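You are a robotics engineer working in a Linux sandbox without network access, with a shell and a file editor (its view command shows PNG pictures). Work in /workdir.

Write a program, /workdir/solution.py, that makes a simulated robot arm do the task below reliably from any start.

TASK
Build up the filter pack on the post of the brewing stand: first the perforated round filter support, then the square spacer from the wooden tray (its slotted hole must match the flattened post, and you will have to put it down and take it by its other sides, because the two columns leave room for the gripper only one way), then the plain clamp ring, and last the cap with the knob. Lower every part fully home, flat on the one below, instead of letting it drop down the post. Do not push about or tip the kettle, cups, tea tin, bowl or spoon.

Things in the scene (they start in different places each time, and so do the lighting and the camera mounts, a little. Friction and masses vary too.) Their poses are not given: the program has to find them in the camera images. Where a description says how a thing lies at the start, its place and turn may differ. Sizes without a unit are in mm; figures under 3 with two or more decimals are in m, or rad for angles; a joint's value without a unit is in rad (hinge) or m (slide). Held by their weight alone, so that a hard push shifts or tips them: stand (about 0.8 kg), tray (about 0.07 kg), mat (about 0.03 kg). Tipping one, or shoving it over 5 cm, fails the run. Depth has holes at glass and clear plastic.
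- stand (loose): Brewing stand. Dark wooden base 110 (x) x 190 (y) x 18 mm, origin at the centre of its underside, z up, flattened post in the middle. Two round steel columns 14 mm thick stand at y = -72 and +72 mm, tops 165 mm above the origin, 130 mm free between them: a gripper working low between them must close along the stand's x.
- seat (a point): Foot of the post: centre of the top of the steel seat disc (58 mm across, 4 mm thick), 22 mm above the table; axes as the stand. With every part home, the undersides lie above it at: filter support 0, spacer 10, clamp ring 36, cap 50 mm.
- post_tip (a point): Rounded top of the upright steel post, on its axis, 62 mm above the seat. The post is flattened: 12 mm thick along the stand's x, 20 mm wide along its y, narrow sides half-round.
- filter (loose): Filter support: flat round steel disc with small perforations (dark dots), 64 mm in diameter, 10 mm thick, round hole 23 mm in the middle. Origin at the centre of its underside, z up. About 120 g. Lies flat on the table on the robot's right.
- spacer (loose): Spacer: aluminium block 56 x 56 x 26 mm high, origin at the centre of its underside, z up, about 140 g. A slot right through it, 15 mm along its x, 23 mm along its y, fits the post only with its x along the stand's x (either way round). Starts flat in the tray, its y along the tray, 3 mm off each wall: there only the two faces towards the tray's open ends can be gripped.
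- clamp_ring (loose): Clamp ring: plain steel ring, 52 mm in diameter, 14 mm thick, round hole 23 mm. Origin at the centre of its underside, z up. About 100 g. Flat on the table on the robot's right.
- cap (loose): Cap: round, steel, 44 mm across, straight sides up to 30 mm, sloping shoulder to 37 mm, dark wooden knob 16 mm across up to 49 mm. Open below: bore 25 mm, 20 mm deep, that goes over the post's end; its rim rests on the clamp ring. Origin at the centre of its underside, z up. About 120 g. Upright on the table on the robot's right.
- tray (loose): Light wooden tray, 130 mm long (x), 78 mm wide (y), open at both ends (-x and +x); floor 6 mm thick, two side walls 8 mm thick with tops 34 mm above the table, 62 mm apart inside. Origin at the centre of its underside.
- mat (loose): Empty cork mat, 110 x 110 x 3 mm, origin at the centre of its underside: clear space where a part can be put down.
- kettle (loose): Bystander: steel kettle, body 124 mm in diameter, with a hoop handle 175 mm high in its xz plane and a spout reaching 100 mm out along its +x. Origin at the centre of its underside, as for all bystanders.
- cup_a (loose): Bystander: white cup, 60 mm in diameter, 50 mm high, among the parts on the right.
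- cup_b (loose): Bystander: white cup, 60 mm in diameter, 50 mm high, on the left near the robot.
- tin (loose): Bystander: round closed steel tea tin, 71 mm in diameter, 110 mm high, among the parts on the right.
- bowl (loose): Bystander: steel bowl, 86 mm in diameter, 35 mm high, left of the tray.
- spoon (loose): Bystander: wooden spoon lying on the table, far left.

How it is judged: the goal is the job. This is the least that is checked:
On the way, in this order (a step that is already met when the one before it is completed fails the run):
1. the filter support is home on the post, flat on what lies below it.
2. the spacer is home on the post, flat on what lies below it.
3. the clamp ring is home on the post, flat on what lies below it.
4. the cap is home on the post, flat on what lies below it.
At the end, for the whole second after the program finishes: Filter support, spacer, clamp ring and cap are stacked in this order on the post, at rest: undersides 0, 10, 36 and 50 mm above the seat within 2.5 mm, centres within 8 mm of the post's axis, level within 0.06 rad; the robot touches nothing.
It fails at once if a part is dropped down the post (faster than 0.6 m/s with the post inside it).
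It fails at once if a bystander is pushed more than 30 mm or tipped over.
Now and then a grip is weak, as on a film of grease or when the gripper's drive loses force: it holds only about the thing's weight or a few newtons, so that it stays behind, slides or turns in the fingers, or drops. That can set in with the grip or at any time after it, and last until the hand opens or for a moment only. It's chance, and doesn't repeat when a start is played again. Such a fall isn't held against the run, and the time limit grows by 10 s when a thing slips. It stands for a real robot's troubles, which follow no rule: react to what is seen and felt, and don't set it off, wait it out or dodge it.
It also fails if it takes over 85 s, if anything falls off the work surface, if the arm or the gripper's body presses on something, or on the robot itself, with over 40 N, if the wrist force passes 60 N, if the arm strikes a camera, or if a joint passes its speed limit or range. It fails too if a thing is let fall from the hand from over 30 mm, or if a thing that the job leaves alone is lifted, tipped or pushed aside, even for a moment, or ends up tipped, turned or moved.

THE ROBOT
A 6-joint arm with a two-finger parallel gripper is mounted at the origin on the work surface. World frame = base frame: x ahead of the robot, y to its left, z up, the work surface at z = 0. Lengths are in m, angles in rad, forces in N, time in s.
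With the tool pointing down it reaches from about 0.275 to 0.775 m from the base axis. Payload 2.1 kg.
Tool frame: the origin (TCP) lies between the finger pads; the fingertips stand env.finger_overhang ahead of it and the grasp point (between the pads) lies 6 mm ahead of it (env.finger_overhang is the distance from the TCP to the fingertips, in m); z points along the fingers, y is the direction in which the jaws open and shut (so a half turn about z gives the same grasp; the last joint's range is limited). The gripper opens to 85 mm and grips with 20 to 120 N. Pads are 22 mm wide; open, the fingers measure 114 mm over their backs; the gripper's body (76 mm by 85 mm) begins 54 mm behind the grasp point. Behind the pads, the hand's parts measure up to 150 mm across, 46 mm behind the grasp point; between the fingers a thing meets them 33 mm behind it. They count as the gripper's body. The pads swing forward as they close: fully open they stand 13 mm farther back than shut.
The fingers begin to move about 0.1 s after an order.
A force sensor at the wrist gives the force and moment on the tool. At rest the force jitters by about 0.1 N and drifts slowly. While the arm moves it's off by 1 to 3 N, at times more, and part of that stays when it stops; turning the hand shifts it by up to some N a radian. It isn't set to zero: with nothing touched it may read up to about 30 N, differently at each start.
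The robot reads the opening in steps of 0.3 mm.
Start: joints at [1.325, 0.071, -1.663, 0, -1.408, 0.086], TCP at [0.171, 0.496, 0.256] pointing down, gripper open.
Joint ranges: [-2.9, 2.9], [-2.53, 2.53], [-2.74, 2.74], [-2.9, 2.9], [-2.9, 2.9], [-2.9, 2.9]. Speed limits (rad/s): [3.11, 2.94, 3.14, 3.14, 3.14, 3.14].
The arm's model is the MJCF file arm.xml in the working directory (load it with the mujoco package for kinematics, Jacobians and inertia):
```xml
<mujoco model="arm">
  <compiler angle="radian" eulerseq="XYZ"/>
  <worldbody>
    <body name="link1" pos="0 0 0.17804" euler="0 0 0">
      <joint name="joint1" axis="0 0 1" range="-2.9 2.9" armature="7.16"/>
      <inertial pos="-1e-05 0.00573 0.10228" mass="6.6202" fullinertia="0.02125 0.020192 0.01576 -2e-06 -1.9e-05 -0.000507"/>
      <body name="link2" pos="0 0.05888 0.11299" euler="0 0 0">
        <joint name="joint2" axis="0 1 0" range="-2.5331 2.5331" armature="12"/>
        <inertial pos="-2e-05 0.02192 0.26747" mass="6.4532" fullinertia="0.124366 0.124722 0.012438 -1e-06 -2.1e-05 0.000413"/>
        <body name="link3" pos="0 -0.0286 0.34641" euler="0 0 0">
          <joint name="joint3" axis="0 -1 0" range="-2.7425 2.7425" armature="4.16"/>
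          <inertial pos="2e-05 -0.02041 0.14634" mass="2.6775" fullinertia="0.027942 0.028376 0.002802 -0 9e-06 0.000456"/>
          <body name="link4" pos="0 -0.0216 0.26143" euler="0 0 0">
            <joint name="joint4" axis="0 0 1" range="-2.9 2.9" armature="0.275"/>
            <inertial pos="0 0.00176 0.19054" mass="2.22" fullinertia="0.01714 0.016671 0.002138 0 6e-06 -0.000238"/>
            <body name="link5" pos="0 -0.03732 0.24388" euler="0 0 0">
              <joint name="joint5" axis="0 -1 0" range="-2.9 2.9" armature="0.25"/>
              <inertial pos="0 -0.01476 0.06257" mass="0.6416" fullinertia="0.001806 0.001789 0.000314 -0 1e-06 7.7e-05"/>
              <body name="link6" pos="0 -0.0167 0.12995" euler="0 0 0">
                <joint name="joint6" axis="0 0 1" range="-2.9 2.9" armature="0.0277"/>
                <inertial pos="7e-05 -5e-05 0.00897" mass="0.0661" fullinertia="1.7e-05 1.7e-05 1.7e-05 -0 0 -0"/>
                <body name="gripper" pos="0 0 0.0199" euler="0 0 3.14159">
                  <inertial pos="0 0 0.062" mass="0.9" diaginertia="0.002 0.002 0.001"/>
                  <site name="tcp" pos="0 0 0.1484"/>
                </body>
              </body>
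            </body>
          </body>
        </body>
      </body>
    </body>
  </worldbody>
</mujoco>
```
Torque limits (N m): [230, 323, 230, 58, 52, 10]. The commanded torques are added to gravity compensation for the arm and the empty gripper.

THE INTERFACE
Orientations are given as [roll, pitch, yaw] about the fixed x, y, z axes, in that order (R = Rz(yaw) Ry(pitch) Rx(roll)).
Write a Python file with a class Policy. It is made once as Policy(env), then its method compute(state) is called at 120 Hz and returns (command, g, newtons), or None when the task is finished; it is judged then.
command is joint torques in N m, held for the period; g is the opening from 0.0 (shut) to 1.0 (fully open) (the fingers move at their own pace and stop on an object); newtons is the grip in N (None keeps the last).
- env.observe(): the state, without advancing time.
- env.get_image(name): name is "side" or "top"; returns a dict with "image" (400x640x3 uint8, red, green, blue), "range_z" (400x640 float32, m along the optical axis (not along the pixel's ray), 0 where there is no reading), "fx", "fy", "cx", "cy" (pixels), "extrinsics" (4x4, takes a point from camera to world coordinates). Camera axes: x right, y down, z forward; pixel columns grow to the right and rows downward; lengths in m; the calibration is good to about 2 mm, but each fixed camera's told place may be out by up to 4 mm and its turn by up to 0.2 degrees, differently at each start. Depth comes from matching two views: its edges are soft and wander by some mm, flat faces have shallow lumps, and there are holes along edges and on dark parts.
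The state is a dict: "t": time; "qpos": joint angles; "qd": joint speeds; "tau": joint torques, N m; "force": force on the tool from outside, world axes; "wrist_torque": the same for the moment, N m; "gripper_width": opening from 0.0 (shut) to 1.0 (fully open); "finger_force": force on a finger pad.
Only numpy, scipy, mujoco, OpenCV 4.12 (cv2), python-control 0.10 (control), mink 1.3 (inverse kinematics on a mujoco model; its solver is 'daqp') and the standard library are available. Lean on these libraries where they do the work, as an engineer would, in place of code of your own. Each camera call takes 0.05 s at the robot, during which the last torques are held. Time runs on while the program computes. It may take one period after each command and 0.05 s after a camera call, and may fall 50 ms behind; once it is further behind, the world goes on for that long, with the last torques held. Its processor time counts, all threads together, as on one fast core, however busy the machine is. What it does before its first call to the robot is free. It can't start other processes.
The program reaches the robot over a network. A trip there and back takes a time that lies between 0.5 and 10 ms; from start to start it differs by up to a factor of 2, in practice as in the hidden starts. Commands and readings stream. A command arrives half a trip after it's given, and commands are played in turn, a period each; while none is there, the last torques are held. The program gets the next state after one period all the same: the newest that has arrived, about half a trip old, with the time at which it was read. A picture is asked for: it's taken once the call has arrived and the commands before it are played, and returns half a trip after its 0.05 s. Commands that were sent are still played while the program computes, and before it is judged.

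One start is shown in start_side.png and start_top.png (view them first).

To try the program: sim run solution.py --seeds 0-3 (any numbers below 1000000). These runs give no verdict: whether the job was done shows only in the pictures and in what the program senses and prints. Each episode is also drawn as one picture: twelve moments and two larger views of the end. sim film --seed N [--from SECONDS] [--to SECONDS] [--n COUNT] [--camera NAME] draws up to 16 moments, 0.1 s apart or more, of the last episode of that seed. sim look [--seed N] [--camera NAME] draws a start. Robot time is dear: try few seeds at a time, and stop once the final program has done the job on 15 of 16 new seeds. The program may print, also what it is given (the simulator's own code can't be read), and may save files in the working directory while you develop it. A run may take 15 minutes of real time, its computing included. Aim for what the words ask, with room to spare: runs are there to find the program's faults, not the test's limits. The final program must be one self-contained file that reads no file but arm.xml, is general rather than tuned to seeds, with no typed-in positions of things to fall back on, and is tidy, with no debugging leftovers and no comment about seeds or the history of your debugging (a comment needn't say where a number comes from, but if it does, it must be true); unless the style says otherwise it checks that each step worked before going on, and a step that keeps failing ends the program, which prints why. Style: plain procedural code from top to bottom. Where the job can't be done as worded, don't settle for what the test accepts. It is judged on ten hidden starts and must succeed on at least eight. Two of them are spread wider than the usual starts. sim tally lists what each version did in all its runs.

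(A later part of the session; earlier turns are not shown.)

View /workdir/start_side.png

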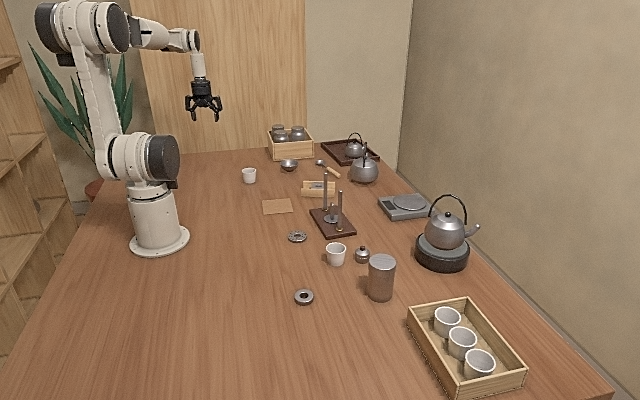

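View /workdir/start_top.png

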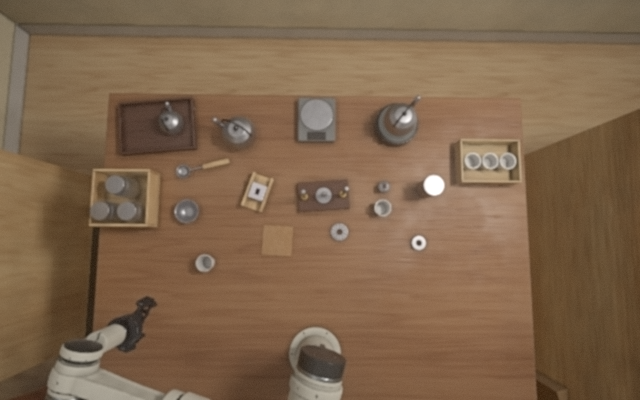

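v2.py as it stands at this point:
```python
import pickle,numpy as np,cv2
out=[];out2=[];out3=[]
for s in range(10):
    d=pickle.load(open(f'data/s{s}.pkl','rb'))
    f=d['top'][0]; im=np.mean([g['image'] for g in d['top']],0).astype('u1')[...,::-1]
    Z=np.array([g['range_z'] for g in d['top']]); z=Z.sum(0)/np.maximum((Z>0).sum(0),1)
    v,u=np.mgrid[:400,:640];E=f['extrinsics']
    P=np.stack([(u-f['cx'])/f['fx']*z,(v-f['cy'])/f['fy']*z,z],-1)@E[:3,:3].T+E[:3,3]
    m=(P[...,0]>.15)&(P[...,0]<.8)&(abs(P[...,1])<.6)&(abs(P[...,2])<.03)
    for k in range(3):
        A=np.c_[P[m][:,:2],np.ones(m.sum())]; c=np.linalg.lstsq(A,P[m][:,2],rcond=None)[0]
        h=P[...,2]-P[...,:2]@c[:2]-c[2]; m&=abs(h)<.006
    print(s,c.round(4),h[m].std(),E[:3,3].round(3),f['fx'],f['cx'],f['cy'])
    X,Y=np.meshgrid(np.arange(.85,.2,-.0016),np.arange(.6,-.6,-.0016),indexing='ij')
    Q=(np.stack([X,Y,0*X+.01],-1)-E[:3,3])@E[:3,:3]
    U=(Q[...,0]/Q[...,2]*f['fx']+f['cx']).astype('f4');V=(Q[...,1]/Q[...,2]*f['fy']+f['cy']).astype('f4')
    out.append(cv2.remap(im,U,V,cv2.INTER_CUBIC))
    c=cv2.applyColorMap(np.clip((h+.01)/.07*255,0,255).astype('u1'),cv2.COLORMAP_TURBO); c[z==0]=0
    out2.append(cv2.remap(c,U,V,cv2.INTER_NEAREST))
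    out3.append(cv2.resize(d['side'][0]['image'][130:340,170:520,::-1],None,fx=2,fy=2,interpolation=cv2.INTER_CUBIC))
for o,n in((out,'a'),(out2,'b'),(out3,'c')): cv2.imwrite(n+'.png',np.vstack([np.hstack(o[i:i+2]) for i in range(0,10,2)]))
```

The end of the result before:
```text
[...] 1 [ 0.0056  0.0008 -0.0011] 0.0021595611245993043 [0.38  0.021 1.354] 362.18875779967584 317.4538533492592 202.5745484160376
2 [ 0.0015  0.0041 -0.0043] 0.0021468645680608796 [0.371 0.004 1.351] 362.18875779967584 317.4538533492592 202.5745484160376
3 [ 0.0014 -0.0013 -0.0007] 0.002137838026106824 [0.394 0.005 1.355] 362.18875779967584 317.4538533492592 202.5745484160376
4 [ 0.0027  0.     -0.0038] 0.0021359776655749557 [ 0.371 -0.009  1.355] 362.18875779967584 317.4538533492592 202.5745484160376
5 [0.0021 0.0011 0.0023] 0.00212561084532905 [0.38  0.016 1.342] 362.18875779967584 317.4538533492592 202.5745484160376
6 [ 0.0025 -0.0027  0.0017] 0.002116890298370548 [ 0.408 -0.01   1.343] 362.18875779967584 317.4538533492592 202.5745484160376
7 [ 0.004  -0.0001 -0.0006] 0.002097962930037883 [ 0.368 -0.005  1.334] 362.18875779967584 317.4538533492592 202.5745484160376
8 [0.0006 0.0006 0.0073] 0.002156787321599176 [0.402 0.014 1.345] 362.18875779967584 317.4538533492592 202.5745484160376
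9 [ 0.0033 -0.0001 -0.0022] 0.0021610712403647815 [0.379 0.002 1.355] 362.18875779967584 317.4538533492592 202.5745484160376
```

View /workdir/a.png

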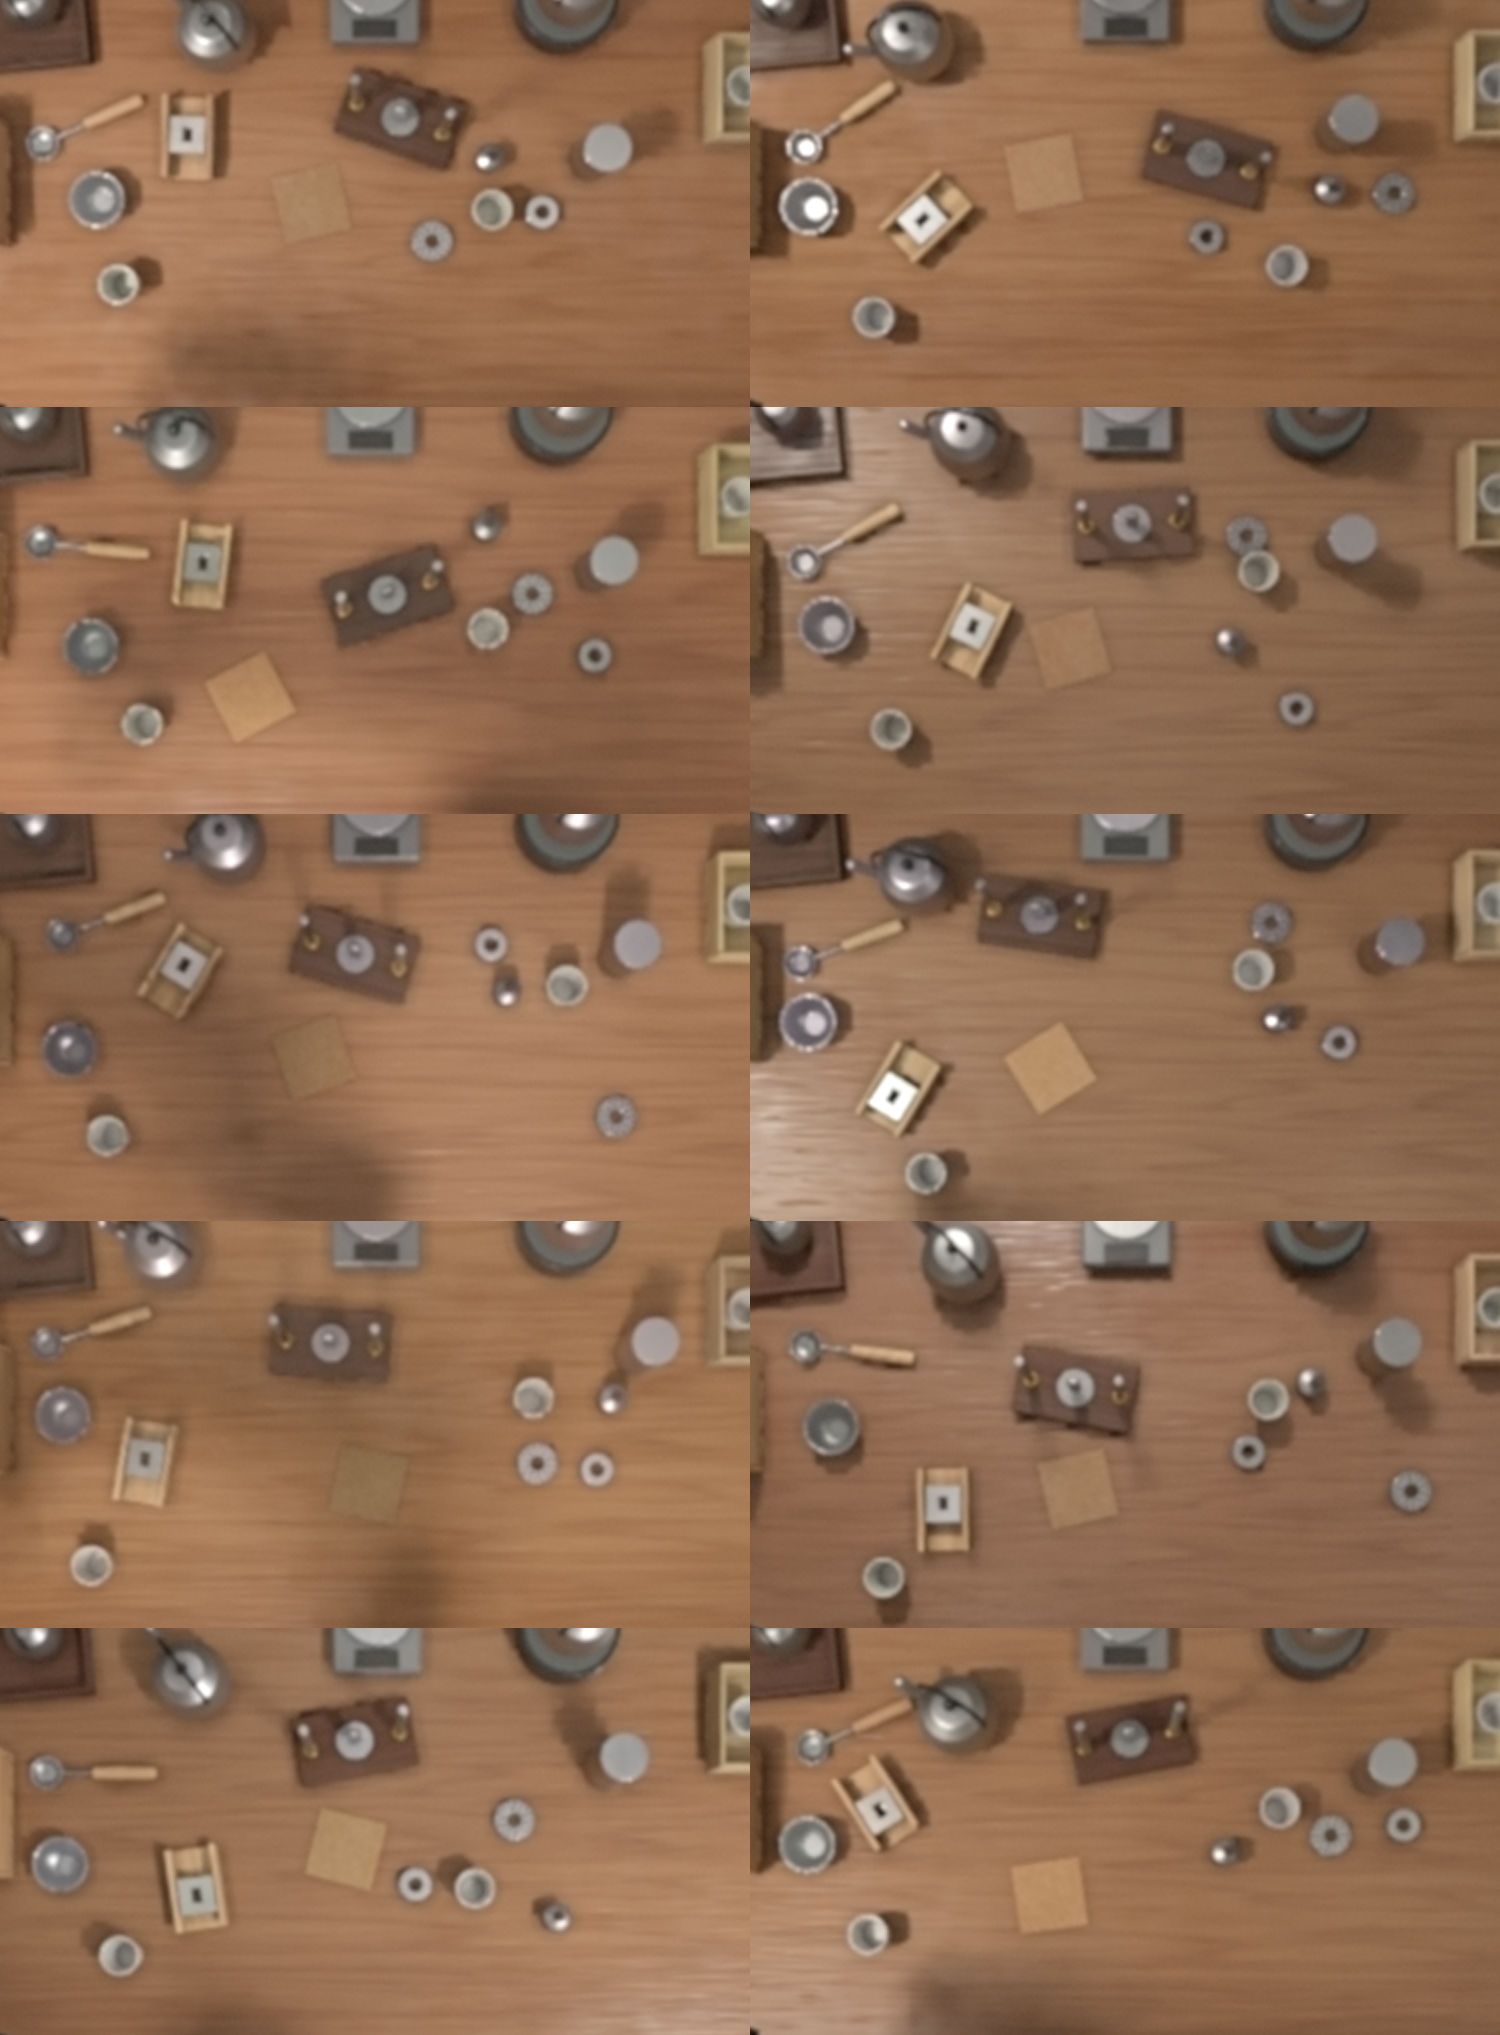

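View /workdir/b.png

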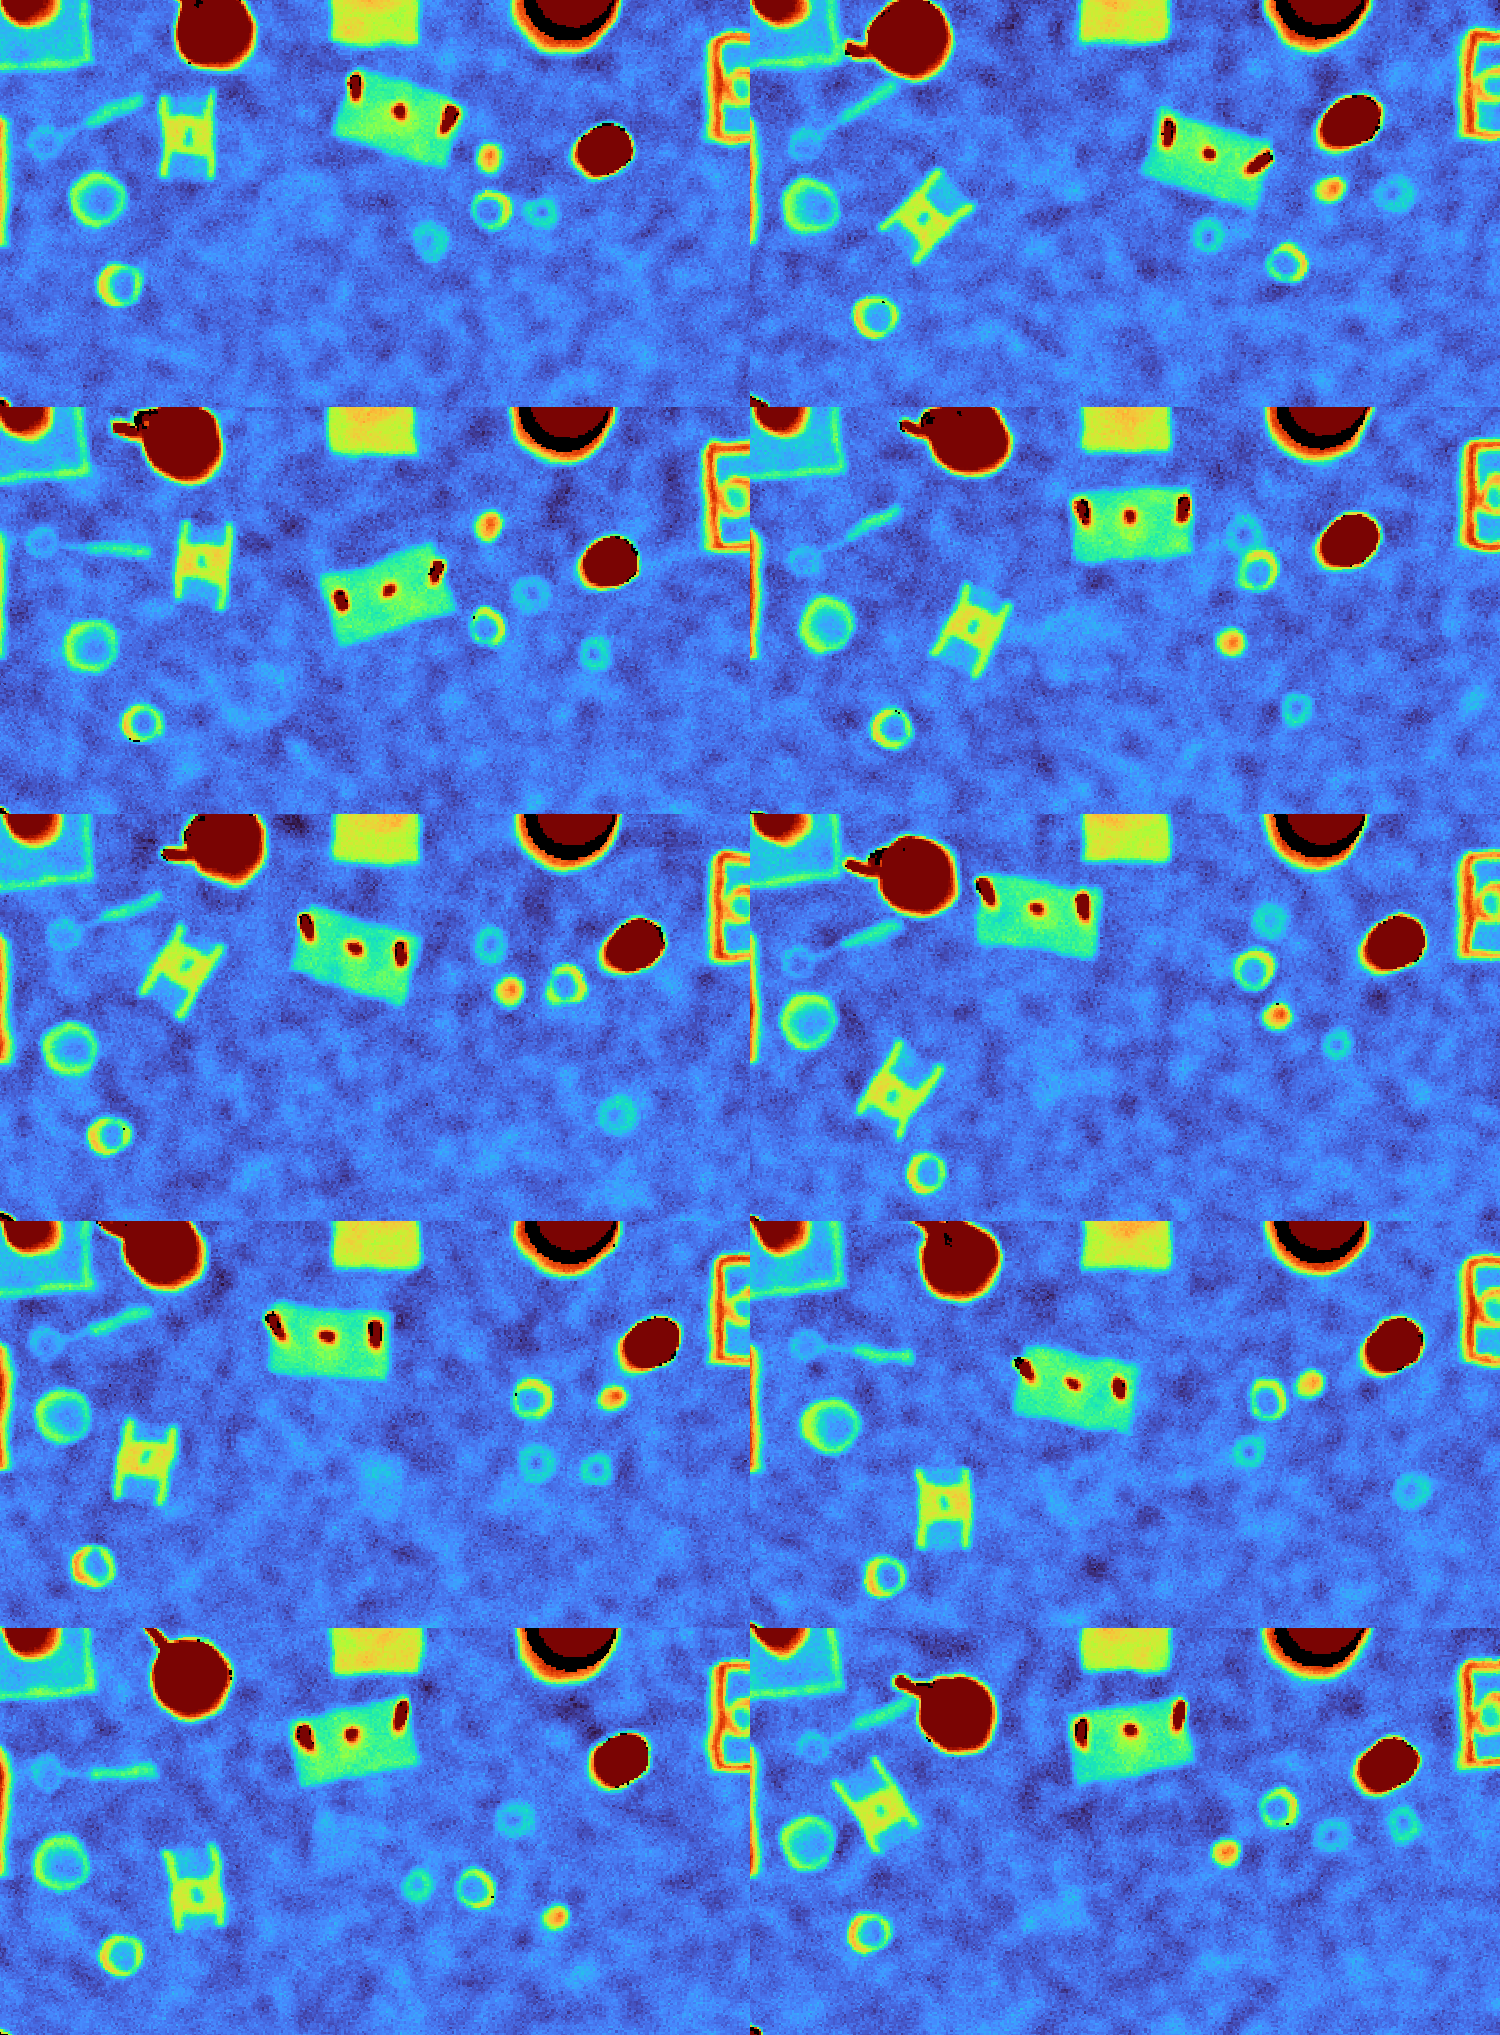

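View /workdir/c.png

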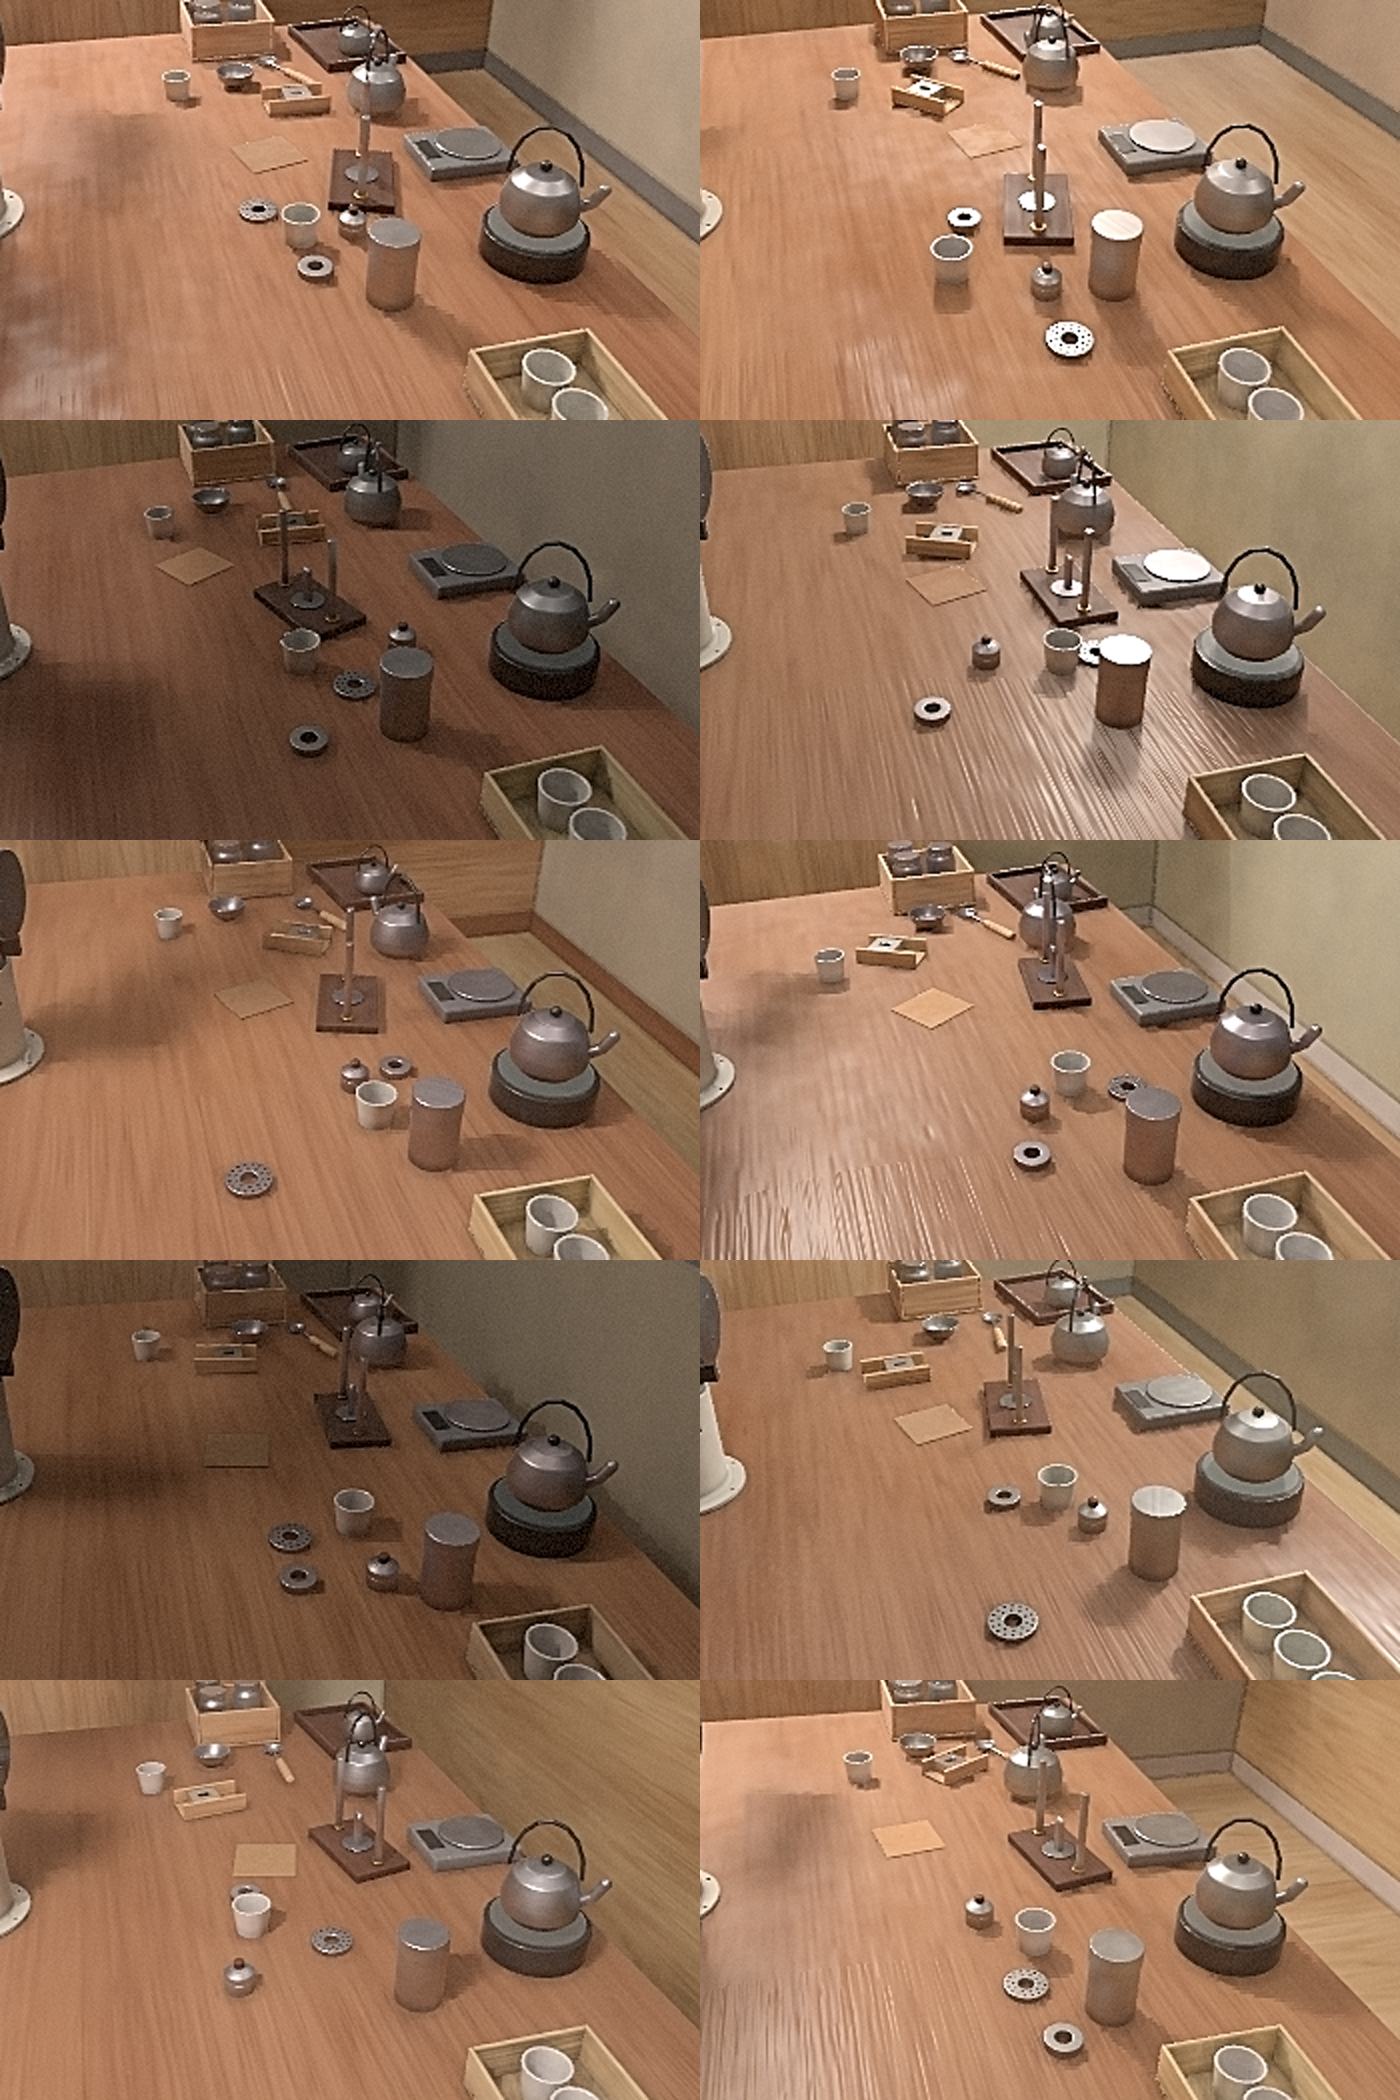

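```bash
cd /workdir; cat > v3.py <<'E'
import pickle,numpy as np,cv2
rows=[]
for s in (0,1,3,4,5,6,7):
    d=pickle.load(open(f'data/s{s}.pkl','rb'))
    im=np.mean([g['image'] for g in d['top']],0)[140:285,180:470]+1
    R,G,B=im.transpose(2,0,1); k=np.median(B/R)
    g=(B-k*R)/100+.1; r=(B/R-k)/.6+.1; y=np.log(G)-.6*np.log(R)-.4*np.log(B); y=(y-np.median(y))*5+.3
    y=(G-B)/(R-B+5).clip(10); y=(y-np.median(y))*3+.3
    rows.append(cv2.resize(np.hstack([g,r,y]).clip(0,1)*255,None,fx=2,fy=2,interpolation=cv2.INTER_CUBIC))
cv2.imwrite('a.png',np.vstack(rows).clip(0,255).astype('u1'))
E
python v3.py
cat > ctl.py <<'E'
import numpy as np, mujoco, mink, pickle, time
from scipy.spatial.transform import Rotation as Ro
m=mujoco.MjModel.from_xml_path('arm.xml'); d=mujoco.MjData(m); cf=mink.Configuration(m)
task=mink.FrameTask('tcp','site',1.,1.); DT=1/120
def ik(p):
    R=Ro.from_euler('xyz',[np.pi,0,p[3]]).as_matrix()
    task.set_target(mink.SE3.from_rotation_and_translation(mink.SO3.from_matrix(R),p[:3]))
    for i in range(2): cf.integrate_inplace(mink.solve_ik(cf,[task],DT,'daqp',1e-9),DT)
    return cf.q
class Policy:
    def __init__(s,env):
        s.st=env.observe(); s.g=1.;s.N=40; s.log=[]; s.gen=s.run()
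        d.qpos[:]=s.st['qpos']; mujoco.mj_forward(m,d); R=d.site_xmat[0].reshape(3,3)
        s.p=np.r_[d.site_xpos[0],np.arctan2(R[1,0],R[0,0])]; print(s.p); cf.update(s.st['qpos']); s.q=ik(s.p); s.v=np.zeros(6); s.I=np.zeros(6)
    def mv(s,p,T):
        a=s.p.copy();n=int(T/DT)
        for i in range(1,n+1):
            u=i/n; s.p=a+(np.array(p)-a)*u**3*(10-15*u+6*u*u); yield
    def w(s,T): yield from s.mv(s.p,T)
    def touch(s):
        f0=s.st['force'][2]
        while s.st['force'][2]-f0<7 and s.p[2]>.005:
            s.p[2]-=.015*DT; yield
        print('touch',s.g,s.st['gripper_width'],d.site_xpos[0],s.p)
        yield from s.mv(s.p+[0,0,.02,0],.4)
    def run(s):
        y=s.p[3]-1.2
        yield from s.w(.3)
        yield from s.mv([.33,.0,.15,y],1.4); yield from s.w(.4)
        s.g=0
        yield from s.mv([.33,0,.04,y],.8); yield from s.w(.4)
        yield from s.touch(); s.g=64/85; yield from s.w(.8); yield from s.touch()
        yield from s.mv([.33,0,.25,y],.8)
        yield from s.mv([.62,0,.27,y+1.5],1.2); yield from s.w(.5)
        yield from s.mv(s.p+[0,0,-.05,0],1.5); yield from s.w(.3)
        yield from s.mv(s.p+[.003,0,0,0],.5); yield from s.mv(s.p+[0,.003,0,0],.5); yield from s.mv(s.p+[-.003,-.003,0,0],.5);yield from s.w(.3)
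    def compute(s,st):
        t0=time.process_time()
        s.st=st; d.qpos[:]=st['qpos']; d.qvel[:]=0; mujoco.mj_forward(m,d); gr=d.qfrc_bias.copy()
        d.qvel[:]=s.v; mujoco.mj_forward(m,d)
        try: next(s.gen)
        except StopIteration:
            pickle.dump(s.log,open('data/ctl.pkl','wb')); return None
        q=ik(s.p); v=(q-s.q)/DT; a=(v-s.v)/DT
        M=np.zeros((6,6))
        for i in range(6): mujoco.mj_mulM(m,d,M[i],np.eye(6)[i])
        e=s.q-st['qpos']; ev=s.v-st['qd']; s.I+=e*DT
        tau=M@(a+700*e+42*ev+3000*s.I)+d.qfrc_bias-gr
        s.log.append(dict(st,e=e,v=v,cmd=tau,ff=M@a+d.qfrc_bias-gr,gr=gr,p=s.p.copy(),x=d.site_xpos[0].copy(),cpu=time.process_time()-t0))
        s.q,s.v=q,v
        return tau,s.g,s.N
E
sim run ctl.py --seeds 0
cat > pc.py <<'E'
import pickle,numpy as np,matplotlib.pyplot as P
L=pickle.load(open('data/ctl.pkl','rb')); D={k:np.array([l[k] for l in L]) for k in L[0]}; t=D['t']
print(D['cpu'].mean(),D['cpu'].max(),np.unique(np.diff(t).round(4),return_counts=True))
f,a=P.subplots(6,2,figsize=(20,17),width_ratios=[3,1])
for i,(n,y) in enumerate((('e mrad',D['e']*1e3),('x mm',(D['x']-np.roll(D['p'][:,:3],1,0)).clip(-.004,.004)*1e3),('F',D['force']-D['force'][0]),('T',D['wrist_torque']-D['wrist_torque'][0]),('fb',D['cmd']-D['ff']),('g',np.c_[D['gripper_width']*85,D['finger_force']]))):
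    a[i,0].plot(t,y);a[i,0].set_title(n);a[i,0].grid(); a[i,1].plot(D['qd'][:,i],(D['cmd']-D['ff'])[:,i],'.',ms=2);a[i,1].grid()
P.tight_layout();P.savefig('b.png',dpi=85)
E
python pc.py
```

View /workdir/a.png

View /workdir/b.png

```text
seed 0: ran (15.12 s, 0.07 s of it while the program computed)
  peaks (forces smoothed over 0.04 s; joint_speed as a share of its limit): {'wrist_N': 10.34, 'joint_speed': 0.76}
  printed:
    [0.17143274 0.49602692 0.25587067 1.23799548]
    touch 0 0.0 [3.30026619e-01 2.20686016e-07 2.49547590e-02] [0.33       0.         0.024875   0.03799548]
    touch 0.7529411764705882 0.7530444964871195 [ 3.30024747e-01 -1.01198009e-05  1.87998709e-02] [0.33       0.         0.01875    0.03799548]
seed 0 drawn, picture: /workdir/pics/film_11_0.png
1 run
0.0005643287224242449 0.003319633000000266 (array([0.0083, 0.0084]), array([1099,  550]))
```

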